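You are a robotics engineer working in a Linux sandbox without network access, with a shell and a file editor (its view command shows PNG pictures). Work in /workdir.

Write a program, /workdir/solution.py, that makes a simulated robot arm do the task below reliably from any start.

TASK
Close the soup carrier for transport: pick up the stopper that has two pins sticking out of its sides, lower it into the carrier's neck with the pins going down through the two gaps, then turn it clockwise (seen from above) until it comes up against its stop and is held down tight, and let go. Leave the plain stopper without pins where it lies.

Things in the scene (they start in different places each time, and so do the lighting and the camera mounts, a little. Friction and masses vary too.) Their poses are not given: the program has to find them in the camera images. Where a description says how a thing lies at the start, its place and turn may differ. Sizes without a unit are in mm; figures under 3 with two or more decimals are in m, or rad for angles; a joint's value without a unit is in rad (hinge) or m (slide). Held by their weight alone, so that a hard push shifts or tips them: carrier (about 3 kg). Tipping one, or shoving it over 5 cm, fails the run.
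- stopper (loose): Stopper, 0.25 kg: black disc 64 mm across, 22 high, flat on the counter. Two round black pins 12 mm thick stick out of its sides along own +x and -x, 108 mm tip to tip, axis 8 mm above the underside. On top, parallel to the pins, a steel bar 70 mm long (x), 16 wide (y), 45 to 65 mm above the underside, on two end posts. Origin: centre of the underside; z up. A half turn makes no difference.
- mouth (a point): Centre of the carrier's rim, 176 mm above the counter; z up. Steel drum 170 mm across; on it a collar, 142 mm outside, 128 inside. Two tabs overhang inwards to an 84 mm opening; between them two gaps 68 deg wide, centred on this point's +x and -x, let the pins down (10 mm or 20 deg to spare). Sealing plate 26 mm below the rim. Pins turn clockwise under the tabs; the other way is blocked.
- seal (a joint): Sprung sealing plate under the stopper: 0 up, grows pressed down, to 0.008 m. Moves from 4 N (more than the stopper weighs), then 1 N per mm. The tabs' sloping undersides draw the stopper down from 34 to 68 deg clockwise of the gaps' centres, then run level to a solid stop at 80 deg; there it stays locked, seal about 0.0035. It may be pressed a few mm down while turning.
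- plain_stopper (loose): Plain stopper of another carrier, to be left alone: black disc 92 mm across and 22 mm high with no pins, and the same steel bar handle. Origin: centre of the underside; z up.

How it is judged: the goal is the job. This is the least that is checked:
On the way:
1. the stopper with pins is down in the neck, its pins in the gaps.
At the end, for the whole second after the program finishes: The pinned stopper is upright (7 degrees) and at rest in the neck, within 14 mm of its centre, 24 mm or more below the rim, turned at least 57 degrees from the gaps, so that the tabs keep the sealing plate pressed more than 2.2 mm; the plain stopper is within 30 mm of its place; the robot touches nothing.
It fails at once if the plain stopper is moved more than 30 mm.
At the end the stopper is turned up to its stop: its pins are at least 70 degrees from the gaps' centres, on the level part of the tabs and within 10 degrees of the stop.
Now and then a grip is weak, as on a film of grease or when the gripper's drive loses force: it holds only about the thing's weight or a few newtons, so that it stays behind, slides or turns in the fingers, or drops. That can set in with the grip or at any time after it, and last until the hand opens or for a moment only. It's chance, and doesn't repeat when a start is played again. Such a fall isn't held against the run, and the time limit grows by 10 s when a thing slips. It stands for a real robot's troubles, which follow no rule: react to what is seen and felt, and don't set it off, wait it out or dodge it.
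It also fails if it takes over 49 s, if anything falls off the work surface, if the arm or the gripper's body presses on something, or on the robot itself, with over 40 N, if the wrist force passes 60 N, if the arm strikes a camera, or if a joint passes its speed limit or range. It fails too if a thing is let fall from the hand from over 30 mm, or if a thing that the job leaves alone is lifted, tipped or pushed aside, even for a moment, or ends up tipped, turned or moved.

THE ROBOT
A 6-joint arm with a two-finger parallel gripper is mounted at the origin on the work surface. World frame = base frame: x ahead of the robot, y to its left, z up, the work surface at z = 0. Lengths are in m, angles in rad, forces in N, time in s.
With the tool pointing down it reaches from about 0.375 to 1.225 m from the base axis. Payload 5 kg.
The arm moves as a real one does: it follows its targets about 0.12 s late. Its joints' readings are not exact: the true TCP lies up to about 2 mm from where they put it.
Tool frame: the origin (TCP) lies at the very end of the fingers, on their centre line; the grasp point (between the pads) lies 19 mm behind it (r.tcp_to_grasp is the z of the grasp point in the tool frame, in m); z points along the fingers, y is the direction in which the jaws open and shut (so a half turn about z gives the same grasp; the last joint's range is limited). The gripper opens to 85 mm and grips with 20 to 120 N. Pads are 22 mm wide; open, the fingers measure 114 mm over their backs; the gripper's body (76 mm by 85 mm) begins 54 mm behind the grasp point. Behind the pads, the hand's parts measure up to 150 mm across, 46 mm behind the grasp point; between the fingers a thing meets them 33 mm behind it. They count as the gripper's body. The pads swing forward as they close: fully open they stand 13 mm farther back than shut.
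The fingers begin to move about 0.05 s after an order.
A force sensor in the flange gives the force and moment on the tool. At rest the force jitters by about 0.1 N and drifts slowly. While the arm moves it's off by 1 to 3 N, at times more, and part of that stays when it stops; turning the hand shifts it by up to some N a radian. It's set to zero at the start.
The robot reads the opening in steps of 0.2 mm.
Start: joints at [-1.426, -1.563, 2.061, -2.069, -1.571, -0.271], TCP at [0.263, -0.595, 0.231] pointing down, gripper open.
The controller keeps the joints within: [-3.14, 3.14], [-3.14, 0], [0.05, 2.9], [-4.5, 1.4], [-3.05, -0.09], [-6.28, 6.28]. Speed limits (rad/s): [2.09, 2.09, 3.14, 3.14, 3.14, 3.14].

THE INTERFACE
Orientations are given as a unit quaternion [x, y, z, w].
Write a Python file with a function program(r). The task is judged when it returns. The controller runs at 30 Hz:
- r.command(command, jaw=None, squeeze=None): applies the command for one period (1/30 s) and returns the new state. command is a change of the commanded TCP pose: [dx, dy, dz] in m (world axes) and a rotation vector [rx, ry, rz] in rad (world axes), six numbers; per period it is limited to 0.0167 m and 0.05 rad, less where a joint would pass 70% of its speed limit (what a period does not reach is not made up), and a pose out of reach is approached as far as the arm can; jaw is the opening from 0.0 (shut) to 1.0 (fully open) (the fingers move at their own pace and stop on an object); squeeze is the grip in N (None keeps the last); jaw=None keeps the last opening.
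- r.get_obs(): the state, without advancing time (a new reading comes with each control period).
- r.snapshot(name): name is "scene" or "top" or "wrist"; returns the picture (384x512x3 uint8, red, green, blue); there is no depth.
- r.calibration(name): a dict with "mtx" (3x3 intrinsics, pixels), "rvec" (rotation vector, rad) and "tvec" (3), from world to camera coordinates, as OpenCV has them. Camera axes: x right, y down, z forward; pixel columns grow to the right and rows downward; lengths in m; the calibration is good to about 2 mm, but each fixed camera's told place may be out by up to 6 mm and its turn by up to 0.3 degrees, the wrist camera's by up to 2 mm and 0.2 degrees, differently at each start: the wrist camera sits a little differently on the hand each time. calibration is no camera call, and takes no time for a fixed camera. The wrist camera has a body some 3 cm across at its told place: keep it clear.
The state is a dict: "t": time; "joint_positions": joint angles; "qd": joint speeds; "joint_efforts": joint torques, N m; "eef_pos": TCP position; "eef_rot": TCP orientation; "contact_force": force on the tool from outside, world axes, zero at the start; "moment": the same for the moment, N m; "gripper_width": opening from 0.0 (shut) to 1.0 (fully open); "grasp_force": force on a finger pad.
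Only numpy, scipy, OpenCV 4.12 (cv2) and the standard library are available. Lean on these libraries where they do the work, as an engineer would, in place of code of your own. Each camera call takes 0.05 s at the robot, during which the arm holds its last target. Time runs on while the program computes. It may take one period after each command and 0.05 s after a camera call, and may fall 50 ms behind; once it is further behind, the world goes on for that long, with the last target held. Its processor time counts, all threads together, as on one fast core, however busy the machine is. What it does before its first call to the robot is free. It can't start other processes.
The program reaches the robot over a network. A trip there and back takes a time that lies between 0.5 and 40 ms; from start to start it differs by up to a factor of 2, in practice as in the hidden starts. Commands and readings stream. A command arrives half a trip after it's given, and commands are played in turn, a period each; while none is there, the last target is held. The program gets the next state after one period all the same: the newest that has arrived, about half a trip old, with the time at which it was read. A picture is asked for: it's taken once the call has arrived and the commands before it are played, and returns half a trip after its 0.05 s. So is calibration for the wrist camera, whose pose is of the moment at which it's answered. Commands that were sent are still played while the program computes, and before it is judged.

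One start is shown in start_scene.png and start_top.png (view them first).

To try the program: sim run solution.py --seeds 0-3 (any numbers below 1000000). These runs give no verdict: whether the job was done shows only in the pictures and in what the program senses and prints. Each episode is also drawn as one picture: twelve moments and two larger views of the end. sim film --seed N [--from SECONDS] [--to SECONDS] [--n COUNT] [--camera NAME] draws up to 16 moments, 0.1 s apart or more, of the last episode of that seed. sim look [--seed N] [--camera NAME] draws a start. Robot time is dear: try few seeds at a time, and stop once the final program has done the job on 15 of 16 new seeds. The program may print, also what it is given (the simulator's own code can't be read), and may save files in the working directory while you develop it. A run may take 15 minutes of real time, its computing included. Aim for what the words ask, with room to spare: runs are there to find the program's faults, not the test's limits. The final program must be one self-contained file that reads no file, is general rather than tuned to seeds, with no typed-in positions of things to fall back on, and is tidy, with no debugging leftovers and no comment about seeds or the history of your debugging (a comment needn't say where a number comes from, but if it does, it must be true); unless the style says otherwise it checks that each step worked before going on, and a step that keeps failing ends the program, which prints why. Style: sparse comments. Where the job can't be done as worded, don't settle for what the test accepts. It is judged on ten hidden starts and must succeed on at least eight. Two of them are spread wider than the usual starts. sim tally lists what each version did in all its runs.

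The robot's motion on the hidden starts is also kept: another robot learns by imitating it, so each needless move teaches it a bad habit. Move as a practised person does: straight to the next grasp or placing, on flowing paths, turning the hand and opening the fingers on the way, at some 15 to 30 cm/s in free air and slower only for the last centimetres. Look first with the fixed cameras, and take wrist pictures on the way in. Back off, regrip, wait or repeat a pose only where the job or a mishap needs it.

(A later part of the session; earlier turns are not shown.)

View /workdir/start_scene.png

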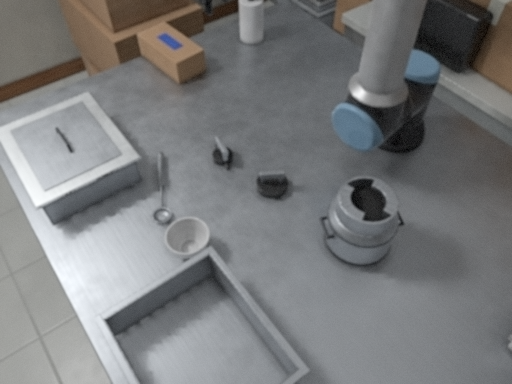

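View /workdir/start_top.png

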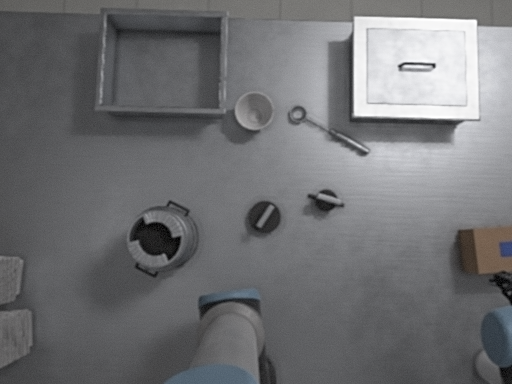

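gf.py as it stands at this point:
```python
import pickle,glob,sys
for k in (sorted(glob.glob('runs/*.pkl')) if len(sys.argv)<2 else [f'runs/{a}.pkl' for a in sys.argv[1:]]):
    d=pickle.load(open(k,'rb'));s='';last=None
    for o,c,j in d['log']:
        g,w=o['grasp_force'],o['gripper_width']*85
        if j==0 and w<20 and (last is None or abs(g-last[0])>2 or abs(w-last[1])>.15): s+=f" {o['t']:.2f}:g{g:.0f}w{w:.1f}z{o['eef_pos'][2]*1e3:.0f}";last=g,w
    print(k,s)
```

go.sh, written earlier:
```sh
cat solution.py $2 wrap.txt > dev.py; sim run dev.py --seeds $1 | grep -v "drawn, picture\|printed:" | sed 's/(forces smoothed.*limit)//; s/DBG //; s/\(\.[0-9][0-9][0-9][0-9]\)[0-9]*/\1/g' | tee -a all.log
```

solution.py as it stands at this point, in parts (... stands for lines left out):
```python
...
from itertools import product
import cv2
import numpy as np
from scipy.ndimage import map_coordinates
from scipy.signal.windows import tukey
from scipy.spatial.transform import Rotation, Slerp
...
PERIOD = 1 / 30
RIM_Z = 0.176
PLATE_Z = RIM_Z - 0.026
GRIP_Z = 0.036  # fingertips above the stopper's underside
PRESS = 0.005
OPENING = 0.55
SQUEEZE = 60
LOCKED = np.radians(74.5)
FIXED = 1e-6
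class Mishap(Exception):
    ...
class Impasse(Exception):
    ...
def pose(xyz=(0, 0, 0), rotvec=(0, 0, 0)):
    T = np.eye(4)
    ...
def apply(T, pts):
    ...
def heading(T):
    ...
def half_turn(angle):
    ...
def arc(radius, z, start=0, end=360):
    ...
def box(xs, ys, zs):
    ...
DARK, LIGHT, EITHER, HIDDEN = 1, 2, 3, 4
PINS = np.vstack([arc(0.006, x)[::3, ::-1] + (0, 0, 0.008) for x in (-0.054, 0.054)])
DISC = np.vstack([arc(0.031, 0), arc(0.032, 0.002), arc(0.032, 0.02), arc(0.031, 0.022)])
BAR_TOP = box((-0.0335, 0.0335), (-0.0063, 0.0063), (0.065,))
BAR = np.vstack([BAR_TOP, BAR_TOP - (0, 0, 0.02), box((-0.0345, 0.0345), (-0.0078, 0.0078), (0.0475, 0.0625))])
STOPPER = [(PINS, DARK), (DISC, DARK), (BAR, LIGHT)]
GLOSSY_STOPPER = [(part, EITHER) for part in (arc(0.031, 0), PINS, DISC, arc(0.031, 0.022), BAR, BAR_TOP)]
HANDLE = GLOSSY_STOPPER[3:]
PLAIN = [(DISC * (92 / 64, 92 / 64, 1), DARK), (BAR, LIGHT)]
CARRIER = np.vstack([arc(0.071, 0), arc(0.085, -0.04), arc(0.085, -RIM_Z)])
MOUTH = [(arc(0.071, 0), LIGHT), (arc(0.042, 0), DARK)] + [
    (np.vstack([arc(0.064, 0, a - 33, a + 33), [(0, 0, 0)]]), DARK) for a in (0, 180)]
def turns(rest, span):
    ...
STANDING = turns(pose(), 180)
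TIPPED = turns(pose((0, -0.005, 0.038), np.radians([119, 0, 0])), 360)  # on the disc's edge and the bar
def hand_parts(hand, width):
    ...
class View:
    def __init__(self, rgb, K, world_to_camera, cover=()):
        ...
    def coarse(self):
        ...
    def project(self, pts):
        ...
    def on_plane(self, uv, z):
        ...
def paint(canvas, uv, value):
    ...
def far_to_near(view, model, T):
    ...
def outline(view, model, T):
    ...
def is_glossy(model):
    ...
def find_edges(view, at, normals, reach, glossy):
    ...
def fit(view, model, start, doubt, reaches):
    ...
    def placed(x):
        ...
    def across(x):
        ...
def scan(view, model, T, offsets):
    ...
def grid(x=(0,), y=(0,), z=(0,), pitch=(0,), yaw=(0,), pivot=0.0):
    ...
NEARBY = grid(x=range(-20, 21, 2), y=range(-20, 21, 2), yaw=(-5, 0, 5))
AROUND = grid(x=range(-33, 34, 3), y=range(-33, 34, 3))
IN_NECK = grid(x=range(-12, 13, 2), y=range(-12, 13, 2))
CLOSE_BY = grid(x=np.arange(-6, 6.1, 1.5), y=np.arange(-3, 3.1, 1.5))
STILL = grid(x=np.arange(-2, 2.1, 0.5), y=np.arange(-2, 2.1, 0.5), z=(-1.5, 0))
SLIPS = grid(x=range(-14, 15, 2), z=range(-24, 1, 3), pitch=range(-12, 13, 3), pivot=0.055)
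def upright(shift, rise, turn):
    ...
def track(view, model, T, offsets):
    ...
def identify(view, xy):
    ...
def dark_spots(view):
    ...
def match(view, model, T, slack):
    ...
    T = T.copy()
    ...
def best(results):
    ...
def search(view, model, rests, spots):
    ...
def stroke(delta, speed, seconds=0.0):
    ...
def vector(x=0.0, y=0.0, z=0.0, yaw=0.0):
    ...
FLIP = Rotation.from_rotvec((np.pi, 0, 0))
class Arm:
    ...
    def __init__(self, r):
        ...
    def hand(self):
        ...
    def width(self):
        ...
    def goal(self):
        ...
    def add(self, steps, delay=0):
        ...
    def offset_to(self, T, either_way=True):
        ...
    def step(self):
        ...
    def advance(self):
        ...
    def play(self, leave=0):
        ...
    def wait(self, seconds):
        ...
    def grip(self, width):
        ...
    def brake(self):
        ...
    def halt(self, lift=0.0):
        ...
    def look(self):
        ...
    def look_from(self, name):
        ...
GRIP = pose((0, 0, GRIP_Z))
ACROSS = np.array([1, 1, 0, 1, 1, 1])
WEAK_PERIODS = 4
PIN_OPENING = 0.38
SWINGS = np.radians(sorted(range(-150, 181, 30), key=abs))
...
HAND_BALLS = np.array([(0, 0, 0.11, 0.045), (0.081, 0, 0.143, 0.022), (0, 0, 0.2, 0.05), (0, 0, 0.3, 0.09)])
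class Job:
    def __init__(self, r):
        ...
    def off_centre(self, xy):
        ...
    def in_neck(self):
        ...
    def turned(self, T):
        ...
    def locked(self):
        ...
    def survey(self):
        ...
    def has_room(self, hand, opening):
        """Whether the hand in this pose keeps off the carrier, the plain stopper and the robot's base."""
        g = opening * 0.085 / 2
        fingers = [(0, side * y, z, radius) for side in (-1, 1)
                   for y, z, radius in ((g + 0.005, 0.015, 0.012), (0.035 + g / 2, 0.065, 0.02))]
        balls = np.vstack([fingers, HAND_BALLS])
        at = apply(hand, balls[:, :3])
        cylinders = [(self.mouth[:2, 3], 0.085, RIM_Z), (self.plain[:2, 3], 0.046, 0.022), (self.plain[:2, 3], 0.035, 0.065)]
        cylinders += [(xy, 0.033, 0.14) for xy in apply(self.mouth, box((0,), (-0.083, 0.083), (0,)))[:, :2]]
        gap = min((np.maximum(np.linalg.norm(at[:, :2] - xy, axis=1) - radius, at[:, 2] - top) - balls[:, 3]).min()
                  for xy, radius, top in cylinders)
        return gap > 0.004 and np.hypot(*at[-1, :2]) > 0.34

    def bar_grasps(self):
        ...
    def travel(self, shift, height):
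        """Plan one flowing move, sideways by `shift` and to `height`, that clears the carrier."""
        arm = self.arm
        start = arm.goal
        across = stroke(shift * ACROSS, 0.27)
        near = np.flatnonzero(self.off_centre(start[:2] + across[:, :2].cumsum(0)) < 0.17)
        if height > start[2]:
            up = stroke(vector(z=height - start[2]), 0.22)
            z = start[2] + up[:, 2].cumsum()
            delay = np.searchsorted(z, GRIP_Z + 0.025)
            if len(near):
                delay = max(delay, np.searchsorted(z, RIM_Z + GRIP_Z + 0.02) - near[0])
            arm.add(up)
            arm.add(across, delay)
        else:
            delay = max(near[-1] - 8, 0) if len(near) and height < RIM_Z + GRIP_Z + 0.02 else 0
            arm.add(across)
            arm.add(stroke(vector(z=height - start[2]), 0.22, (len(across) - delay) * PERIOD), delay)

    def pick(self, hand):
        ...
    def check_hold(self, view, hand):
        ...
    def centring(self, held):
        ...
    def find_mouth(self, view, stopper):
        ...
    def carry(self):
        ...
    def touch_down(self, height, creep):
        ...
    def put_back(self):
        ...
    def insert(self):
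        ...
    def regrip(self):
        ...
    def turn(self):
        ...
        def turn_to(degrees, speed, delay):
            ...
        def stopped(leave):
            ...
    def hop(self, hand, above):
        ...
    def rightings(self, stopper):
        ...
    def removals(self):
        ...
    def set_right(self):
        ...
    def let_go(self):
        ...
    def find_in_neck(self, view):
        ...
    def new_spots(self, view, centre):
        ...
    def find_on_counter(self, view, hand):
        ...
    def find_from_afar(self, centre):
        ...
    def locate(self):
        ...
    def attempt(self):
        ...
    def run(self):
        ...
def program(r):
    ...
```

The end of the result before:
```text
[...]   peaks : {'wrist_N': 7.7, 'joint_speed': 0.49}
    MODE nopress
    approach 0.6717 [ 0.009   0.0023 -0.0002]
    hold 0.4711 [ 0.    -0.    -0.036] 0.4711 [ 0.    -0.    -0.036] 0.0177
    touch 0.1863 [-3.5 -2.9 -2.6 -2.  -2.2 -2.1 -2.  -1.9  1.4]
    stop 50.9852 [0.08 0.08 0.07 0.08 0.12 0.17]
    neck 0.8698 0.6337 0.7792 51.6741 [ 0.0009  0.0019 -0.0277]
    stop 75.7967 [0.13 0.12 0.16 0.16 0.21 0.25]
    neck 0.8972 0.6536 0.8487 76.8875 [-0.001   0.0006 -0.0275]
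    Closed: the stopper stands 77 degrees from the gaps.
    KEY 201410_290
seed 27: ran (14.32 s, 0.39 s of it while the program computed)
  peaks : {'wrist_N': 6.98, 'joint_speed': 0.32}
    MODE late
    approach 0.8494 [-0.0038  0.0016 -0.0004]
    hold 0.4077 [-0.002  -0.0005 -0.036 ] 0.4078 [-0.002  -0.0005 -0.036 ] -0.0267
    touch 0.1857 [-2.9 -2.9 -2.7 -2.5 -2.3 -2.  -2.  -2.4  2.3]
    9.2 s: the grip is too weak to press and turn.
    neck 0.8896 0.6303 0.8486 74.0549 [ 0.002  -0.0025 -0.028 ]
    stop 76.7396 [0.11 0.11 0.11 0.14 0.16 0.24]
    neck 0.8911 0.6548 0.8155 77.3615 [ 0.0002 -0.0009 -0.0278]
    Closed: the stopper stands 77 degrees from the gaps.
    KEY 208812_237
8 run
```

```bash
cd /workdir; python3 gf.py 412516_700 208812_237 317306_432| cut -c1-300; sed -i 's/            if s.on: squeeze=20/            pass/; s/            return r.command(c,jaw=jaw,squeeze=squeeze)/            o=dict(r.command(c,jaw=jaw,squeeze=squeeze))\n            if s.on: o["grasp_force"]*=.55\n            return o/' weak.txt; sh go.sh 20-22 weak.txt | grep -v "survey\|identify.*\] 0\.[0-5]\|centring\|mouth 0.[89]\|mouth 1.0"
```

```text
runs/412516_700.pkl  3.79:g0w18.5z36 3.83:g59w14.9z36
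runs/208812_237.pkl  3.58:g1w18.5z36 3.62:g58w14.9z36 9.06:g28w15.5z181 9.09:g16w15.7z181 9.16:g13w15.7z181 11.16:g0w18.5z183 11.19:g63w14.9z184
runs/317306_432.pkl  3.44:g0w18.5z36 3.48:g25w15.5z36 4.14:g0w18.5z36 4.17:g59w14.9z36
seed 20: ran (17.82 s, 0.81 s of it while the program computed)
  peaks : {'wrist_N': 14.82, 'joint_speed': 0.35}
    MODE lift
    approach 0.8111 [ 0.0001  0.0052 -0.    ]
    touch 0.0361 [-2.  -2.5 -2.2 -2.4 -2.5 -2.6 -2.5 -2.3  9.4]
    7.0 s: the grip went weak on lifting.
    identify [ 0.6088 -0.1929] 1.3140 [ 0.5939 -0.1875 -0.0005] [-0. -0.  1.]
    approach 0.7863 [ 0.0004 -0.0001  0.    ]
    hold 0.4535 [-0.001 -0.    -0.036] 0.4498 [-0.001 -0.    -0.036] 0.0175
    touch 0.1856 [-3.1 -2.9 -2.9 -2.8 -2.8 -2.5 -3.  -2.6  0.8]
    stop 76.7286 [-0.07 -0.08 -0.05 -0.03  0.03  0.11]
    neck 0.9109 0.6034 0.7777 76.7997 [-0.0006  0.0004 -0.0282]
    Closed: the stopper stands 77 degrees from the gaps.
    KEY 412516_849
seed 21: ran (15.22 s, 0.51 s of it while the program computed)
  peaks : {'wrist_N': 6.75, 'joint_speed': 0.45}
    MODE carry
    approach 0.8232 [-0.004  -0.0078  0.    ]
    hold 0.5582 [-0.002   0.0005 -0.036 ] 0.5509 [-0.002   0.0005 -0.036 ] 0.0166
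    touch 0.1861 [-1.8 -2.2 -2.  -2.  -1.9 -2.1 -1.9 -2.   1.5]
    8.3 s: the grip is too weak to press and turn.
    neck 0.9312 0.7174 0.7542 -0.2367 [ 0.0006 -0.     -0.0284]
    stop 76.7295 [0.02 0.03 0.03 0.07 0.11 0.16]
    neck 0.9115 0.6007 0.8433 77.5169 [-0.0012  0.0014 -0.028 ]
    Closed: the stopper stands 78 degrees from the gaps.
    KEY 238272_708
seed 22: ran (17.49 s, 0.57 s of it while the program computed)
  peaks : {'wrist_N': 7.01, 'joint_speed': 0.32}
    MODE turn
    approach 0.84 [ 0.003   0.0014 -0.0003]
    4.3 s: the stopper slipped out of the fingers.
    identify [ 0.4457 -0.1655] 1.3211 [ 0.4633 -0.147  -0.0005] [-0.  0.  1.]
    approach 0.8458 [ 0.0007  0.0001 -0.0002]
    hold 0.4713 [ 0.0005 -0.0005 -0.0375] 0.4892 [-0.0015 -0.0005 -0.0405] 0.0127
    touch 0.1889 [-2.  -1.6 -1.1 -1.8 -1.9 -1.9 -1.9 -1.6  1.7]
    11.3 s: the grip is too weak to press and turn.
    neck 0.8843 0.6261 0.7695 33.4562 [ 0.0033 -0.0001 -0.0286]
    stop 76.2616 [0.03 0.03 0.04 0.08 0.12 0.17]
    neck 0.8904 0.5929 0.8392 77.2256 [-0.0018  0.0007 -0.0283]
    Closed: the stopper stands 77 degrees from the gaps.
    KEY 13564_76
3 run
```

```bash
cd /workdir; cat > pl.py <<'E'
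import pickle,sys,cv2,numpy as np
from scipy.spatial.transform import Rotation as R
im=np.full((600,1400,3),255,np.uint8)
for r,k in enumerate(sys.argv[1:]):
    L=[o for o,_,_ in pickle.load(open(k,'rb'))['log']];t=np.array([o['t'] for o in L]);p=np.array([o['eef_pos'] for o in L]);q=R.from_quat([o['eef_rot'] for o in L])
    v=np.linalg.norm(np.diff(p,axis=0),axis=1)/np.diff(t);w=(q[1:]*q[:-1].inv()).magnitude()/np.diff(t)
    y0=290+300*r
    for g in(0,.15,.3):cv2.line(im,(0,int(y0-g*700)),(1400,int(y0-g*700)),(200,200,200))
    for y,c in((v*700,(0,0,255)),(w*150,(0,160,0)),(p[1:,2]*700,(255,0,0))):cv2.polylines(im,[np.c_[t[1:]*110,y0-y].astype(np.int32)],False,c,2)
cv2.imwrite('m.png',im)
E
python3 pl.py old/65162_566.pkl old/201410_727.pkl; cp solution.py src_dbg.py; grep -v DBG src_dbg.py > solution.py; sed -n '1,110p;215,$p' solution.py
```

View /workdir/m.png

```text
"""Close the soup carrier: pick up the pinned stopper, lower it into the neck and turn it to its stop."""
from itertools import product

import cv2
import numpy as np
from scipy.ndimage import map_coordinates
from scipy.signal.windows import tukey
from scipy.spatial.transform import Rotation, Slerp

cv2.setNumThreads(1)

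PERIOD = 1 / 30
RIM_Z = 0.176
PLATE_Z = RIM_Z - 0.026
GRIP_Z = 0.036  # fingertips above the stopper's underside
PRESS = 0.005
OPENING = 0.55
SQUEEZE = 60
LOCKED = np.radians(74.5)
FIXED = 1e-6


class Mishap(Exception):
    """A step failed and can be tried again."""


class Impasse(Exception):
    """The job can't go on."""


# ---------------------------------------------------------------- geometry

def pose(xyz=(0, 0, 0), rotvec=(0, 0, 0)):
    T = np.eye(4)
    T[:3, :3] = cv2.Rodrigues(np.array(rotvec, float))[0]
    T[:3, 3] = np.ravel(xyz)
    return T


def apply(T, pts):
    return pts @ T[:3, :3].T + T[:3, 3]


def heading(T):
    return np.arctan2(T[1, 0], T[0, 0])


def half_turn(angle):
    return (angle + np.pi / 2) % np.pi - np.pi / 2


def arc(radius, z, start=0, end=360):
    a = np.radians(np.linspace(start, end, 37))
    return np.c_[radius * np.cos(a), radius * np.sin(a), np.full(len(a), z)]


def box(xs, ys, zs):
    return np.array([(x, y, z) for x in xs for y in ys for z in zs], float)


# A model is a list of convex parts with their shades, the farthest from a camera above first.
# EITHER marks a glossy part, which may look lighter or darker than what lies behind it.
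DARK, LIGHT, EITHER, HIDDEN = 1, 2, 3, 4
PINS = np.vstack([arc(0.006, x)[::3, ::-1] + (0, 0, 0.008) for x in (-0.054, 0.054)])
DISC = np.vstack([arc(0.031, 0), arc(0.032, 0.002), arc(0.032, 0.02), arc(0.031, 0.022)])
BAR_TOP = box((-0.0335, 0.0335), (-0.0063, 0.0063), (0.065,))
BAR = np.vstack([BAR_TOP, BAR_TOP - (0, 0, 0.02), box((-0.0345, 0.0345), (-0.0078, 0.0078), (0.0475, 0.0625))])
STOPPER = [(PINS, DARK), (DISC, DARK), (BAR, LIGHT)]
GLOSSY_STOPPER = [(part, EITHER) for part in (arc(0.031, 0), PINS, DISC, arc(0.031, 0.022), BAR, BAR_TOP)]
HANDLE = GLOSSY_STOPPER[3:]
PLAIN = [(DISC * (92 / 64, 92 / 64, 1), DARK), (BAR, LIGHT)]
CARRIER = np.vstack([arc(0.071, 0), arc(0.085, -0.04), arc(0.085, -RIM_Z)])
MOUTH = [(arc(0.071, 0), LIGHT), (arc(0.042, 0), DARK)] + [
    (np.vstack([arc(0.064, 0, a - 33, a + 33), [(0, 0, 0)]]), DARK) for a in (0, 180)]


def turns(rest, span):
    return [pose(rotvec=(0, 0, a)) @ rest for a in np.radians(range(0, span, 15))]


STANDING = turns(pose(), 180)
TIPPED = turns(pose((0, -0.005, 0.038), np.radians([119, 0, 0])), 360)  # on the disc's edge and the bar


def hand_parts(hand, width):
    g = width / 2 + 0.001
    knuckle = box((-0.014, 0.014), (g, g + 0.022), (0.037,))
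    finger = np.vstack([knuckle, box((-0.011, 0.011), (g, g + 0.008), (0, 0.02))])
    link = np.vstack([knuckle, box((-0.02, 0.02), (g, 0.075), (0.065, 0.09))])
    palm = box((-0.02, 0.001), (-0.043, 0.043), (0.07, 0.09))
    return [apply(hand, p * (1, side, 1)) for p in (finger, link, palm) for side in (-1, 1)]


# ---------------------------------------------------------------- vision

class View:
    def __init__(self, rgb, K, world_to_camera, cover=()):
        self.rgb = rgb
        self.gray = cv2.GaussianBlur(rgb.astype(np.float32).mean(2), (0, 0), 0.7) + 15
        self.log = np.log(self.gray)
        smooth = cv2.GaussianBlur(self.log, (0, 0), 1.2)
        slope = np.dstack([cv2.Sobel(smooth, -1, *order, scale=1 / 8) for order in ((1, 0), (0, 1))])
        self.slope = slope / (np.hypot(slope[..., :1], slope[..., 1:]) + 0.025)
        self.K, self.T, self.cover = K, world_to_camera, list(cover)
        self.centre = np.linalg.inv(world_to_camera)[:3, 3]

    def coarse(self):
        """The view scaled to about 3 mm a pixel on the counter, with what covers it painted out."""
        rgb = self.rgb.copy()
        for pts in self.cover:
        across = abs(across) - abs(slope[..., 0] * normals[:, 1] - slope[..., 1] * normals[:, 0])
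    scores = across.mean(1)
    return scores.max(), poses[scores.argmax()]


def grid(x=(0,), y=(0,), z=(0,), pitch=(0,), yaw=(0,), pivot=0.0):
    """Pose offsets in mm and degrees, turning about a point `pivot` above the origin."""
    return np.array([pose(np.array([a, b, c]) / 1000 + (0, 0, pivot), np.radians([0, d, e])) @ pose((0, 0, -pivot))
                     for a, b, c, d, e in product(x, y, z, pitch, yaw)])


NEARBY = grid(x=range(-20, 21, 2), y=range(-20, 21, 2), yaw=(-5, 0, 5))
AROUND = grid(x=range(-33, 34, 3), y=range(-33, 34, 3))
IN_NECK = grid(x=range(-12, 13, 2), y=range(-12, 13, 2))
CLOSE_BY = grid(x=np.arange(-6, 6.1, 1.5), y=np.arange(-3, 3.1, 1.5))
STILL = grid(x=np.arange(-2, 2.1, 0.5), y=np.arange(-2, 2.1, 0.5), z=(-1.5, 0))
SLIPS = grid(x=range(-14, 15, 2), z=range(-24, 1, 3), pitch=range(-12, 13, 3), pivot=0.055)


def upright(shift, rise, turn):
    return np.array([shift, shift, rise, FIXED, FIXED, turn])


def track(view, model, T, offsets):
    """Find an upright model close to pose T in a wrist picture."""
    return fit(view, model, scan(view, model, T, offsets)[1], upright(0.004, 0.001, 0.1), (4, 3, 2))


def identify(view, xy):
    """How the stopper lies, standing or tipped, on the counter around xy in a wrist picture."""
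    results = []
    for rests in (STANDING, TIPPED):
        scans = [scan(view, STOPPER, pose((*xy, 0)) @ T, np.linalg.inv(T) @ AROUND @ T) for T in rests]
        for _, T in sorted(scans, key=lambda s: -s[0])[:4]:
            _, T = fit(view, STOPPER, T, upright(0.004, 0.001, 0.15), (4, 3, 2))
            score = sum(scan(view, model, T, pose()[None])[0] for model in (STOPPER, GLOSSY_STOPPER))
            results.append((score * min(len(outline(view, STOPPER, T)[0]) / 100, 1), T))
    return best(results)


def dark_spots(view):
    closed = cv2.morphologyEx(view.log, cv2.MORPH_CLOSE, np.ones((45, 45), np.uint8))
    depth = cv2.GaussianBlur(closed - view.log, (0, 0), 7)
    v, u = np.nonzero((depth == cv2.dilate(depth, np.ones((15, 15), np.uint8))) & (depth > 0.1))
    order = np.argsort(-depth[v, u])
    return [uv for uv in zip(u[order], v[order]) if 0.28 < np.hypot(*view.on_plane(uv, 0)[:2]) < 1.1]


def match(view, model, T, slack):
    """Best correlation of the drawn model within `slack` pixels of pose T, and the pose shifted there."""
    model = far_to_near(view, model, T)
    parts = [view.project(apply(T, pts)) for pts, _ in model]
    dark = np.vstack([uv for uv, (_, shade) in zip(parts, model) if shade == DARK])
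    corner = np.floor(dark.min(0)).astype(int) - 3
    size = np.ceil(dark.max(0)).astype(int) + 4 - corner
    drawn = np.ones(size[::-1], np.float32)
    for uv, (_, shade) in zip(parts, model):
        paint(drawn, uv - corner, float(shade != DARK))
    patch = cv2.getRectSubPix(view.log, tuple(size + 2 * slack), tuple(corner + (size - 1) / 2))
    _, score, _, at = cv2.minMaxLoc(cv2.matchTemplate(patch, drawn, cv2.TM_CCOEFF_NORMED))
    T = T.copy()
    T[:3, 3] = view.on_plane(view.project(T[:3, 3]) + at - slack, T[2, 3])
    return score, T


def best(results):
    return max(results, key=lambda result: result[0], default=(0.0, None))


def search(view, model, rests, spots):
    """Find the model, lying in one of the poses `rests`, at one of the spots of a coarse picture."""
    matches = [best(match(view, model, pose(view.on_plane(uv, T[2, 3]) * (1, 1, 0)) @ T, 9) for T in rests)
               for uv in spots]
    results = []
    for score, T in sorted(matches, key=lambda m: -m[0])[:4]:
        share, T = fit(view, model, T, upright(0.005, FIXED, 0.2), (3, 2, 2))
        results.append((score * share, T))
    return best(results)


# ---------------------------------------------------------------- motion

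def stroke(delta, speed, seconds=0.0):
    """Steps of a smooth straight move by `delta` (x, y, z, yaw, pitch, roll), lasting at least `seconds`."""
    distance = max(np.linalg.norm(delta[:3]), 0.24 * np.linalg.norm(delta[3:]), 1e-6)
    speed = min(speed, np.sqrt(0.65 * distance))
    ramp = speed / 0.65
    duration = max(distance / speed + ramp, seconds, 0.2)
    ramp = min(duration - distance / speed, duration / 2)
    shape = tukey(int(np.ceil(duration / PERIOD)) + 2, 2 * ramp / duration)[1:-1]
    return np.outer(shape / shape.sum(), delta)


def vector(x=0.0, y=0.0, z=0.0, yaw=0.0):
    return np.array([x, y, z, yaw, 0, 0])


FLIP = Rotation.from_rotvec((np.pi, 0, 0))


class Arm:
    """Plays overlapping strokes. The hand's frame is the tool's, flipped so that z points up."""

    def __init__(self, r):
        self.r = r
        calibration = r.calibration("wrist")
        self.state = r.get_obs()
        self.K = calibration["mtx"]
        self.hand_to_camera = pose(calibration["tvec"], calibration["rvec"]) @ self.hand
        self.target = np.r_[self.state["eef_pos"], Rotation.from_matrix(self.hand[:3, :3]).as_euler("ZYX")]
        self.plan = np.zeros((0, 6))
        self.jaw = self.opening = OPENING
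        self.holding = False
        self.weak_for = 0  # periods for which the grip has been weak
        self.faltered = False

    @property
    def hand(self):
        return pose(self.state["eef_pos"], (Rotation.from_quat(self.state["eef_rot"]) * FLIP).as_rotvec())

    @property
    def width(self):
        return self.state["gripper_width"] * 0.085

    @property
    def goal(self):
        return self.target + self.plan.sum(0)

    def add(self, steps, delay=0):
        delay = max(delay, 0)
        self.plan = np.pad(self.plan, ((0, max(delay + len(steps) - len(self.plan), 0)), (0, 0)))
        self.plan[delay:delay + len(steps)] += steps

    def offset_to(self, T, either_way=True):
        """From the planned goal to pose T, or to T turned by a half turn if that is allowed and nearer."""
        if either_way and np.cos(heading(T) - self.goal[3]) < 0:
            T = T @ pose(rotvec=(0, 0, np.pi))
        delta = np.r_[T[:3, 3], Rotation.from_matrix(T[:3, :3]).as_euler("ZYX")] - self.goal
        delta[3] = (delta[3] + np.pi) % (2 * np.pi) - np.pi
        return delta

    def step(self):
        delta = self.plan[0] if len(self.plan) else np.zeros(6)
        self.plan = self.plan[1:]
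        before, after = Rotation.from_euler("ZYX", [self.target[3:], self.target[3:] + delta[3:]])
        self.target = self.target + delta
        self.state = self.r.command(np.r_[delta[:3], (after * before.inv()).as_rotvec()], self.jaw, SQUEEZE)

    def advance(self):
        self.step()
        if self.holding:
            self.weak_for = self.weak_for + 1 if self.state["grasp_force"] < 0.75 * SQUEEZE else 0
            self.faltered |= self.weak_for > 0
            if self.width < 0.008:
                self.holding = False
                self.brake()
                raise Mishap("the stopper slipped out of the fingers")
        if np.linalg.norm(self.state["contact_force"]) > 24:
            self.halt()
            raise Mishap("the hand ran into something")

    def play(self, leave=0):
        while len(self.plan) > leave:
            self.advance()

    def wait(self, seconds):
        self.add(np.zeros((round(seconds / PERIOD), 6)))
        self.play()

    def grip(self, width):
        """Close on something `width` thick, and once more if the hold is weak."""
        self.opening = self.jaw
        for _ in range(2):
            self.jaw = 0
            for _ in range(14):
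                self.step()
                if self.state["grasp_force"] > 0.8 * SQUEEZE and abs(self.width - width) < 0.004:
                    self.holding, self.weak_for, self.faltered = True, 0, False
                    return
            self.jaw = self.opening
            if abs(self.width - width) > 0.004:
                break
            for _ in range(7):
                self.step()
        raise Mishap("the fingers got no firm hold")

    def brake(self):
        """Replace the plan with a gentle stop."""
        self.plan = np.outer(np.linspace(0.85, 0.15, 6), self.plan[:1].sum(0))

    def halt(self, lift=0.0):
        """Drop the plan and take the target back to where the hand is."""
        back = vector(*(self.state["eef_pos"] + (0, 0, lift) - self.target[:3]), half_turn(heading(self.hand) - self.target[3]))
        steps = int(max(np.linalg.norm(back[:3]) / 0.012, abs(back[3]) / 0.04)) + 1
        self.plan = np.tile(back / steps, (steps, 1))
        while len(self.plan):
            self.step()

    def look(self):
        """A wrist picture, with the hand's pose at the moment of exposure."""
        before = self.r.get_obs()
        rgb = self.r.snapshot("wrist")
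        after = self.state = self.r.get_obs()
        f = np.clip(1 - 0.05 / max(after["t"] - before["t"], 0.05), 0, 1)
        turn = Slerp([0, 1], Rotation.from_quat([before["eef_rot"], after["eef_rot"]]))(f)
        hand = pose((1 - f) * before["eef_pos"] + f * after["eef_pos"], (turn * FLIP).as_rotvec())
        return View(rgb, self.K, self.hand_to_camera @ np.linalg.inv(hand), hand_parts(hand, self.width)), hand

    def look_from(self, name):
        calibration = self.r.calibration(name)
        return View(self.r.snapshot(name), calibration["mtx"], pose(calibration["tvec"], calibration["rvec"]))


# ---------------------------------------------------------------- the job

GRIP = pose((0, 0, GRIP_Z))
ACROSS = np.array([1, 1, 0, 1, 1, 1])
WEAK_PERIODS = 4
PIN_OPENING = 0.38
SWINGS = np.radians(sorted(range(-150, 181, 30), key=abs))
# Balls (x, y, z, radius) around the hand's body, its camera and the wrist.
HAND_BALLS = np.array([(0, 0, 0.11, 0.045), (0.081, 0, 0.143, 0.022), (0, 0, 0.2, 0.05), (0, 0, 0.3, 0.09)])


class Job:
    def __init__(self, r):
        self.arm = Arm(r)
        self.mouth = self.plain = None
        self.home = None  # where the stopper stood at the start
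        self.clutter = []  # other dark spots on the counter
        self.stopper = None  # where it last lay
        self.held = None  # its pose in the hand's frame while it is off any support

    def off_centre(self, xy):
        return np.linalg.norm(xy - self.mouth[:2, 3], axis=-1)

    def in_neck(self):
        return self.off_centre(self.stopper[:2, 3]) < 0.014 and self.stopper[2, 3] < PLATE_Z + 0.006

    def turned(self, T):
        """How far T's x axis stands clockwise of the gaps' centres."""
        return half_turn(heading(self.mouth) - heading(T) - np.radians(35)) + np.radians(35)

    def locked(self):
        return self.in_neck() and self.turned(self.stopper) > LOCKED

    def survey(self):
        for name in ("top", "scene"):
            view = self.arm.look_from(name)
            spots = dark_spots(view)
            mouth_score, self.mouth = search(view, MOUTH, turns(pose((0, 0, RIM_Z)), 180), spots)
            stopper_score, self.stopper = search(view, STOPPER, STANDING, spots)
            plain_score, self.plain = search(view, PLAIN, STANDING[::2], spots)
            if min(mouth_score, stopper_score) > 0.5:
< truncated lines 365-399 >
...troke(vector(z=height - start[2]), 0.22)
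            z = start[2] + up[:, 2].cumsum()
            delay = np.searchsorted(z, GRIP_Z + 0.025)
            if len(near):
                delay = max(delay, np.searchsorted(z, RIM_Z + GRIP_Z + 0.02) - near[0])
            arm.add(up)
            arm.add(across, delay)
        else:
            delay = max(near[-1] - 8, 0) if len(near) and height < RIM_Z + GRIP_Z + 0.02 else 0
            arm.add(across)
            arm.add(stroke(vector(z=height - start[2]), 0.22, (len(across) - delay) * PERIOD), delay)

    def pick(self, hand):
        arm = self.arm
        arm.jaw = OPENING
        self.travel(arm.offset_to(hand, False), self.stopper[2, 3] + 0.15)
        arm.add(stroke(vector(z=self.stopper[2, 3] + GRIP_Z - arm.goal[2]), 0.16), len(arm.plan) - 10)
        while np.linalg.norm(arm.plan[:, :2].sum(0)) > 0.004 or abs(arm.plan[:, 3].sum()) > 0.05:
            arm.advance()
        view, _ = arm.look()
        share, seen = track(view, GLOSSY_STOPPER, scan(view, STOPPER, self.stopper, NEARBY)[1], CLOSE_BY)
        if share < 0.4:
            arm.brake()
            raise Mishap("the wrist camera doesn't show the stopper where it was expected")
        self.stopper = seen
        arm.add(stroke(arm.offset_to(seen) * ACROSS, 0.1, 0.35))
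        arm.play(leave=1)
        arm.grip(0.016)

    def check_hold(self, view, hand):
        """Measure where the stopper sits in the fingers."""
        still, seen = scan(view, GLOSSY_STOPPER, hand @ np.linalg.inv(GRIP), STILL)
        slipped, moved = scan(view, GLOSSY_STOPPER, seen, SLIPS)
        if slipped > still + 0.08:
            print("The stopper has shifted in the fingers.")
            self.arm.faltered, seen = True, moved
        self.held = np.linalg.inv(hand) @ seen

    def centring(self, held):
        """The sideways move that brings the held stopper onto the neck's axis."""
        goal = self.arm.goal
        return vector(*(self.mouth[:2, 3] - goal[:2] - (pose(rotvec=(0, 0, goal[3])) @ held)[:2, 3]))

    def find_mouth(self, view, stopper):
        view.cover += [apply(stopper, pts) for pts, _ in STOPPER]
        share, seen = track(view, MOUTH, self.mouth, NEARBY)
        if share > 0.55:
            self.mouth = seen
        return share > 0.55

    def carry(self):
        arm = self.arm
        self.held = np.linalg.inv(GRIP)
        self.travel(arm.offset_to(self.mouth), RIM_Z + GRIP_Z + 0.035)
        while len(arm.plan) > 5:
            arm.advance()
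            if arm.weak_for >= WEAK_PERIODS and np.linalg.norm(arm.target[:2] - self.stopper[:2, 3]) < 0.02:
                arm.brake()
                self.put_back()
                raise Mishap("the grip went weak on lifting")
        view, hand = arm.look()
        self.check_hold(view, hand)
        if not self.find_mouth(view, hand @ self.held):
            raise Mishap("the wrist camera doesn't show the mouth where it was expected")
        arm.add(stroke(vector(yaw=arm.offset_to(self.mouth)[3]), 0.1, 0.35))
        arm.add(stroke(self.centring(self.held), 0.1, 0.35))

    def touch_down(self, height, creep):
        """Lower the stopper until it is felt to land, which is expected with the fingertips at `height`."""
        arm = self.arm
        slow_from = min(height + (0.024 if arm.faltered else 0.008), arm.goal[2])
        arm.add(stroke(vector(z=slow_from - arm.goal[2]), 0.08), len(arm.plan) - 8)
        arm.add(stroke(vector(z=height - 0.006 - slow_from), creep), len(arm.plan) - 4)
        forces = []
        while len(arm.plan):
            arm.advance()
            forces.append(arm.state["contact_force"][2])
            z = arm.hand[2, 3]
            needed = 2.6 if z < slow_from - 0.002 else 4.2
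            if z < height + 0.038 and forces[-1] - np.median(forces[-9:]) > needed:
                return True
        return False

    def put_back(self):
        arm = self.arm
        shift = arm.offset_to(self.stopper @ GRIP)
        low = self.stopper[2, 3] + GRIP_Z + 0.04
        if arm.goal[2] > low:
            self.travel(shift, low)
        else:
            arm.add(stroke(shift * ACROSS, 0.1))
        self.touch_down(self.stopper[2, 3] + GRIP_Z, 0.012)
        arm.halt(lift=0.001)
        self.held = None

    def insert(self):
        """Lower the stopper through the gaps and start pressing the sealing plate in."""
        arm = self.arm
        if not self.touch_down(PLATE_Z + GRIP_Z, 0.022):
            self.held = None
            raise Mishap("the sealing plate wasn't felt")
        arm.plan = arm.plan[:0]
        rest = arm.hand[2, 3] - PRESS - arm.goal[2]
        arm.add(stroke(vector(z=rest), 0.03) if rest < 0 else vector(z=rest)[None])
        if arm.hand[2, 3] > PLATE_Z + GRIP_Z + 0.012:
            # This high it may be the rim, which unlike the plate won't yield.
            arm.wait(0.4)

    def regrip(self):
        """Take hold of the stopper where it lies in the neck and start pressing it down."""
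        arm = self.arm
        shift = arm.offset_to(self.stopper @ GRIP)
        arm.add(stroke(shift * ACROSS, 0.2))
        arm.add(stroke(shift * (1 - ACROSS), 0.12), len(arm.plan) - 10)
        arm.play(leave=1)
        arm.grip(0.016)
        drawn_down = np.interp(np.degrees(self.turned(self.stopper)), (50, 68), (0, 0.0035))
        arm.add(stroke(vector(z=drawn_down - PRESS), 0.03))

    def turn(self):
        """Turn clockwise, centring the stopper on the way and creeping the last degrees, until the torque jumps."""
        arm = self.arm
        held = np.linalg.inv(GRIP) if self.held is None else self.held
        self.held = None
        torques = []

        def turn_to(degrees, speed, delay):
            angle = self.turned(pose(rotvec=(0, 0, arm.goal[3]))) - np.radians(degrees)
            if angle < 0:
                arm.add(stroke(vector(yaw=angle), speed), delay)

        def stopped(leave):
            while len(arm.plan) > leave:
                if arm.weak_for >= WEAK_PERIODS:
                    arm.halt()
                    raise Mishap("the grip is too weak to press and turn")
                arm.advance()
                torques.append(arm.state["moment"][2])
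                if torques[-1] - np.median(torques[-15:]) > (0.1 if len(torques) > 20 else 0.2):
                    arm.halt()
                    return True
            return False

        turn_to(65, 0.25, 1)
        arm.add(stroke(self.centring(held), 0.05, len(arm.plan) * PERIOD))
        if stopped(leave=4):
            return
        view, hand = arm.look()
        if self.find_mouth(view, hand @ held):
            arm.add(stroke(self.centring(held), 0.05, 0.3))
        turn_to(73, 0.1, 0)
        turn_to(86, 0.03, len(arm.plan) - 4)
        stopped(leave=0)

    def hop(self, hand, above):
        """Up, across and down to `above` over a pose in which the hand may lean."""
        arm = self.arm
        shift = arm.offset_to(hand, False)
        path = arm.goal[:2] + np.linspace(0, 1, 9)[:, None] * shift[:2]
        height = max(0.27 if self.off_centre(path).min() < 0.25 else 0.16, arm.goal[2])
        arm.add(stroke(vector(z=height - arm.goal[2]), 0.22))
        arm.add(stroke(shift * ACROSS, 0.22), len(arm.plan) - 9)
        arm.add(stroke(vector(z=hand[2, 3] + above - arm.goal[2]), 0.2), len(arm.plan) - 9)

    def rightings(self, stopper):
        """Ways to take the bar by its ends and set the stopper down nearly upright: (merit, take, put)."""
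        bar = apply(stopper, np.array([0, 0, 0.055])) + (0, 0, 0.003)
        away = (stopper - self.mouth)[:2, 3] / self.off_centre(stopper[:2, 3])
        places = stopper[:2, 3], stopper[:2, 3] + 0.06 * away, self.home
        for side, lean in product((-np.pi / 2, np.pi / 2), np.radians(range(-40, 41, 10))):
            yaw = heading(stopper) + side
            take = pose(bar, (0, 0, yaw)) @ pose(rotvec=(0, lean, 0)) @ pose((0, 0, -0.013))
            held = np.linalg.inv(take) @ stopper
            tilt = np.arctan2(held[0, 2], held[2, 2])
            end_lean = np.clip(-tilt, -1.0, 1.0)
            tilt_left = abs(tilt + end_lean)
            if tilt_left > np.radians(42) or not self.has_room(take, 1.0):
                continue
            for place, swing in product(places, SWINGS):
                put = pose(rotvec=(0, 0, yaw + swing)) @ pose(rotvec=(0, end_lean, 0))
                put[:3, 3] = np.r_[place - (put @ held)[:2, 3], -apply(put @ held, DISC)[:, 2].min()]
                roomy = self.off_centre(place) > 0.18 and np.linalg.norm(place - self.plain[:2, 3]) > 0.105
                if roomy and self.has_room(put, 1.0):
                    effort = abs(self.arm.offset_to(take, False)[3]) + abs(swing) + 4 * np.linalg.norm(place - places[0])
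                    yield -effort - 8 * tilt_left - abs(lean), take, put

    def removals(self):
        """Ways to take a tipped stopper by a pin and lay it where it can be righted: (merit, take, put)."""
        for x, side in product((-0.046, 0.046), (0, np.pi)):
            pin = apply(self.stopper, np.array([x, 0, 0.008]))
            take = pose(pin - (0, 0, 0.01), (0, 0, heading(self.stopper) + side))
            if not self.has_room(take, PIN_OPENING):
                continue
            for swing in SWINGS:
                move = pose((*self.home, 0), (0, 0, swing)) @ pose(-self.stopper[:3, 3] * (1, 1, 0))
                if self.has_room(move @ take, PIN_OPENING) and any(self.rightings(move @ self.stopper)):
                    yield -abs(self.arm.offset_to(take, False)[3]) - abs(swing), take, move @ take
                    break

    def set_right(self):
        """Stand a tipped or hemmed-in stopper on a free place, or failing that move it to one."""
        arm = self.arm
        ways, arm.jaw, width = list(self.rightings(self.stopper)), 1.0, 0.069
        if not ways and self.stopper[2, 2] < 0:
            ways, arm.jaw, width = list(self.removals()), PIN_OPENING, 0.012
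        if not ways:
            raise Impasse("the stopper lies where the hand has no room to take it")
        _, take, put = best(ways)
        self.hop(take, 0.02)
        arm.add(stroke(vector(z=-0.02), 0.035), len(arm.plan) - 5)
        arm.play()
        arm.grip(width)
        self.hop(put, 0.035)
        arm.play(leave=8)
        self.touch_down(put[2, 3], 0.012)
        arm.halt(lift=0.001)

    def let_go(self):
        """Open the fingers and start to withdraw upwards, far enough for a look."""
        arm = self.arm
        arm.holding, arm.jaw, self.held = False, arm.opening, None
        for _ in range(5):
            arm.step()
        over_carrier = self.off_centre(arm.goal[:2]) < 0.1
        rise = (PLATE_Z + 0.11 if over_carrier else 0.15) - arm.goal[2]
        arm.add(stroke(vector(z=max(rise, 0)), 0.2))
        if abs(arm.goal[4]) > 0.01:
            arm.add(stroke(-arm.goal * (0, 0, 0, 0, 1, 1), 0.22), len(arm.plan) - 12)
        arm.play(leave=2)

    def find_in_neck(self, view):
        share, mouth = best(track(view, MOUTH, self.mouth @ pose(rotvec=(0, 0, a)), IN_NECK) for a in (0, -0.2))
        if share < 0.5:
            return None
        self.mouth = mouth
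        seat = mouth @ pose((0, 0, PLATE_Z - RIM_Z - 0.002))
        score, T = best(scan(view, HANDLE, seat @ pose(rotvec=(0, 0, -a)), IN_NECK)
                        for a in np.radians(range(-25, 86, 6)))
        share2, T = fit(view, HANDLE, T, upright(0.003, 0.001, 0.1), (3, 2, 2))
        return T if score > 0.45 else None

    def new_spots(self, view, centre):
        """Dark spots on the counter around `centre` that weren't there at the start, with their places."""
        spots = [(uv, view.on_plane(uv, 0.025)[:2]) for uv in dark_spots(view)]
        return [(uv, xy) for uv, xy in spots if np.linalg.norm(xy - centre) < 0.5
                and np.linalg.norm(xy - self.clutter, axis=1).min() > 0.035]

    def find_on_counter(self, view, hand):
        view.cover.append(apply(self.mouth, CARRIER))
        results = []
        for _, xy in self.new_spots(view.coarse(), hand[:2, 3])[:5]:
            results.append(identify(view, xy))
            if results[-1][0] > 0.85:
                break
        return best(results)

    def find_from_afar(self, centre):
        for name in ("scene", "top"):
            view = self.arm.look_from(name)
            score, T = search(view, STOPPER, STANDING + TIPPED, [uv for uv, _ in self.new_spots(view, centre)])
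            if score > 0.52:
                return T
        return None

    def locate(self):
        """Find the stopper after it has left the fingers: in the neck, or from straight above on the counter."""
        arm = self.arm
        centre = arm.goal[:2]
        if arm.goal[2] > 0.16 and self.off_centre(centre) > 0.02:
            arm.wait(0.7)  # it tumbles after a fall
        for _ in range(4):
            view, hand = arm.look()
            seated = self.find_in_neck(view) if self.off_centre(hand[:2, 3]) < 0.05 else None
            if seated is not None:
                return seated
            score, seen = self.find_on_counter(view, hand)
            below = seen is not None and np.linalg.norm((seen - hand)[:2, 3]) < 0.06
            if below and score > 0.8:
                return seen
            if below or score < 0.7:
                seen = self.find_from_afar(centre)
            if seen is None and self.off_centre(centre) < 0.15:
                seen = self.mouth
            if seen is not None:
                height = PLATE_Z + 0.11 if self.off_centre(seen[:2, 3]) < 0.15 else 0.19
                self.travel(vector(*(seen[:2, 3] - arm.goal[:2])), height)
                arm.play()
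        raise Impasse("the stopper is neither seated in the neck nor to be seen on the counter")

    def attempt(self):
        if self.in_neck():
            self.regrip()
        else:
            if not self.arm.holding:
                hands = self.bar_grasps()
                if not hands:
                    self.set_right()
                    return
                self.pick(hands[0])
            self.carry()
            self.insert()
        self.turn()

    def run(self):
        self.survey()
        for _ in range(6):
            try:
                self.attempt()
            except Mishap as mishap:
                print(f"{self.arm.state['t']:.1f} s: {mishap}.")
                if self.arm.holding and self.held is not None:
                    continue
            self.let_go()
            self.stopper = self.locate()
            if self.locked():
                self.arm.play()
                print(f"Closed: the stopper stands {np.degrees(self.turned(self.stopper)):.0f} degrees from the gaps.")
                return
        if self.arm.holding:
            self.put_back()
            self.let_go()
        raise Impasse("the stopper is still not locked after six attempts")


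def program(r):
    try:
        Job(r).run()
    except (Mishap, Impasse) as reason:
        print(f"Giving up: {reason}.")
```

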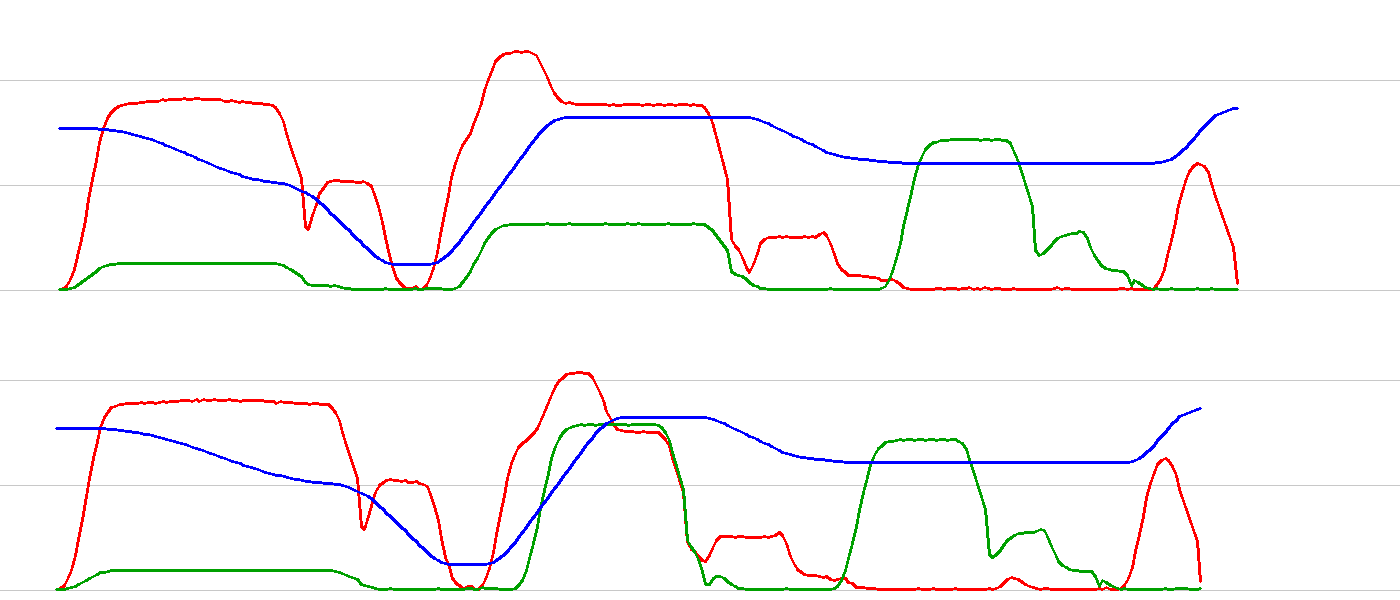

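```bash
cd /workdir; python3 - <<'E'
s=open('solution.py').read()
def rep(a,b):
    global s
    assert a in s,a
    s=s.replace(a,b)
rep("stroke(shift * ACROSS, 0.27)","stroke(shift * ACROSS, 0.25)")
rep("up = stroke(vector(z=height - start[2]), 0.22)","up = stroke(vector(z=height - start[2]), 0.19)")
rep("share2, T = fit","_, T = fit")
rep('''        back = vector(*(self.state["eef_pos"] + (0, 0, lift) - self.target[:3]), half_turn(heading(self.hand) - self.target[3]))
''','''        back = vector(*(self.state["eef_pos"] - self.target[:3]), half_turn(heading(self.hand) - self.target[3]))
        back[2] += lift
''')
rep("def hand_parts(hand, width):\n",'def hand_parts(hand, width):\n    """The parts of the hand that block the wrist camera\'s view."""\n')
rep("    def advance(self):\n",'    def advance(self):\n        """One step, watching the grip and the wrist force."""\n')
rep("        self.faltered = False\n","        self.faltered = False  # whether the thing held may have slid\n")
rep('''    def new_spots(self, view, centre):
        """Dark spots on the counter around `centre` that weren't there at the start, with their places."""
        spots = [(uv, view.on_plane(uv, 0.025)[:2]) for uv in dark_spots(view)]
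        return [(uv, xy) for uv, xy in spots if np.linalg.norm(xy - centre) < 0.5
                and np.linalg.norm(xy - self.clutter, axis=1).min() > 0.035]

''','')
rep('''def match(view''','''def new_spots(view, centre, known):
    """Dark spots on the counter around `centre` that aren't at a known place, with their places."""
    spots = [(uv, view.on_plane(uv, 0.025)[:2]) for uv in dark_spots(view)]
    return [(uv, xy) for uv, xy in spots
            if np.linalg.norm(xy - centre) < 0.5 and np.linalg.norm(xy - known, axis=1).min() > 0.035]


def match(view''')
rep("self.new_spots(view.coarse(), hand[:2, 3])","new_spots(view.coarse(), hand[:2, 3], [self.plain[:2, 3]])")
rep("            score, T = search(view, STOPPER, STANDING + TIPPED, [uv for uv, _ in self.new_spots(view, centre)])\n","            spots = [uv for uv, _ in new_spots(view, centre, self.clutter)]\n            score, T = search(view, STOPPER, STANDING + TIPPED, spots)\n")
rep('''        cylinders = [(self.mouth[:2, 3], 0.085, RIM_Z), (self.plain[:2, 3], 0.046, 0.022), (self.plain[:2, 3], 0.035, 0.065)]
        cylinders += [(xy, 0.033, 0.14) for xy in apply(self.mouth, box((0,), (-0.083, 0.083), (0,)))[:, :2]]
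''','''        carrier, plain = self.mouth[:2, 3], self.plain[:2, 3]
        handles = apply(self.mouth, box((0,), (-0.083, 0.083), (0,)))[:, :2]
        cylinders = [(carrier, 0.085, RIM_Z), (plain, 0.046, 0.022), (plain, 0.035, 0.065)]
        cylinders += [(xy, 0.033, 0.14) for xy in handles]
''')
open('solution.py','w').write(s)
E
awk 'length>120' solution.py; grep -c DBG solution.py; wc -l solution.py; sim run solution.py --seeds 100-115 | sed 's/(forces smoothed.*limit)//' | grep -v printed:
```

```text
                    effort = abs(self.arm.offset_to(take, False)[3]) + abs(swing) + 4 * np.linalg.norm(place - places[0])
0
838 solution.py
seed 100: ran (12.86 s, 0.28 s of it while the program computed)
  peaks : {'wrist_N': 6.51, 'joint_speed': 0.32}
    Closed: the stopper stands 77 degrees from the gaps.
seed 101: ran (12.14 s, 0.5 s of it while the program computed)
  peaks : {'wrist_N': 7.34, 'joint_speed': 0.35}
    Closed: the stopper stands 77 degrees from the gaps.
seed 102: ran (12.47 s, 0.82 s of it while the program computed)
  peaks : {'wrist_N': 6.04, 'joint_speed': 0.4}
    Closed: the stopper stands 77 degrees from the gaps.
seed 103: ran (12.44 s, 0.65 s of it while the program computed)
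  peaks : {'wrist_N': 6.91, 'joint_speed': 0.32}
    Closed: the stopper stands 77 degrees from the gaps.
seed 104: ran (12.05 s, 0.38 s of it while the program computed)
  peaks : {'wrist_N': 6.56, 'joint_speed': 0.41}
    Closed: the stopper stands 77 degrees from the gaps.
seed 105: ran (12.79 s, 0.57 s of it while the program computed)
  peaks : {'wrist_N': 6.6, 'joint_speed': 0.32}
    Closed: the stopper stands 77 degrees from the gaps.
seed 106: ran (12.42 s, 0.33 s of it while the program computed)
  peaks : {'wrist_N': 6.12, 'joint_speed': 0.42}
    Closed: the stopper stands 77 degrees from the gaps.
seed 107: ran (12.17 s, 0.51 s of it while the program computed)
  peaks : {'wrist_N': 6.56, 'joint_speed': 0.33}
    Closed: the stopper stands 77 degrees from the gaps.
seed 108: ran (12.78 s, 0.78 s of it while the program computed)
  peaks : {'wrist_N': 6.75, 'joint_speed': 0.32}
    Closed: the stopper stands 77 degrees from the gaps.
seed 109: ran (12.18 s, 0.51 s of it while the program computed)
  peaks : {'wrist_N': 6.74, 'joint_speed': 0.32}
    Closed: the stopper stands 76 degrees from the gaps.
seed 110: ran (12.74 s, 0.49 s of it while the program computed)
  peaks : {'wrist_N': 6.2, 'joint_speed': 0.33}
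    Closed: the stopper stands 77 degrees from the gaps.
seed 111: ran (12.69 s, 0.65 s of it while the program computed)
  peaks : {'wrist_N': 6.06, 'joint_speed': 0.32}
    Closed: the stopper stands 77 degrees from the gaps.
seed 112: ran (12.33 s, 0.53 s of it while the program computed)
  peaks : {'wrist_N': 7.1, 'joint_speed': 0.32}
    Closed: the stopper stands 77 degrees from the gaps.
seed 113: ran (11.64 s, 0.51 s of it while the program computed)
  peaks : {'wrist_N': 7.05, 'joint_speed': 0.36}
    Closed: the stopper stands 76 degrees from the gaps.
seed 114: ran (12.07 s, 0.36 s of it while the program computed)
  peaks : {'wrist_N': 6.77, 'joint_speed': 0.32}
    Closed: the stopper stands 77 degrees from the gaps.
seed 115: stopped at 3.77 s: the force at the wrist passed 60 N (3.77 s, 0.34 s of it while the program computed)
  peaks : {'wrist_N': 61.36, 'joint_speed': 0.19}
    3.6 s: the stopper slipped out of the fingers.
seed 100 drawn, picture: /workdir/pics/film_99_100.png
seed 101 drawn, picture: /workdir/pics/film_99_101.png
seed 102 drawn, picture: /workdir/pics/film_99_102.png
seed 103 drawn, picture: /workdir/pics/film_99_103.png
seed 104 drawn, picture: /workdir/pics/film_99_104.png
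seed 105 drawn, picture: /workdir/pics/film_99_105.png
seed 106 drawn, picture: /workdir/pics/film_99_106.png
seed 107 drawn, picture: /workdir/pics/film_99_107.png
seed 108 drawn, picture: /workdir/pics/film_99_108.png
seed 109 drawn, picture: /workdir/pics/film_99_109.png
seed 110 drawn, picture: /workdir/pics/film_99_110.png
seed 111 drawn, picture: /workdir/pics/film_99_111.png
seed 112 drawn, picture: /workdir/pics/film_99_112.png
seed 113 drawn, picture: /workdir/pics/film_99_113.png
seed 114 drawn, picture: /workdir/pics/film_99_114.png
seed 115 drawn, picture: /workdir/pics/film_99_115.png
16 run
```

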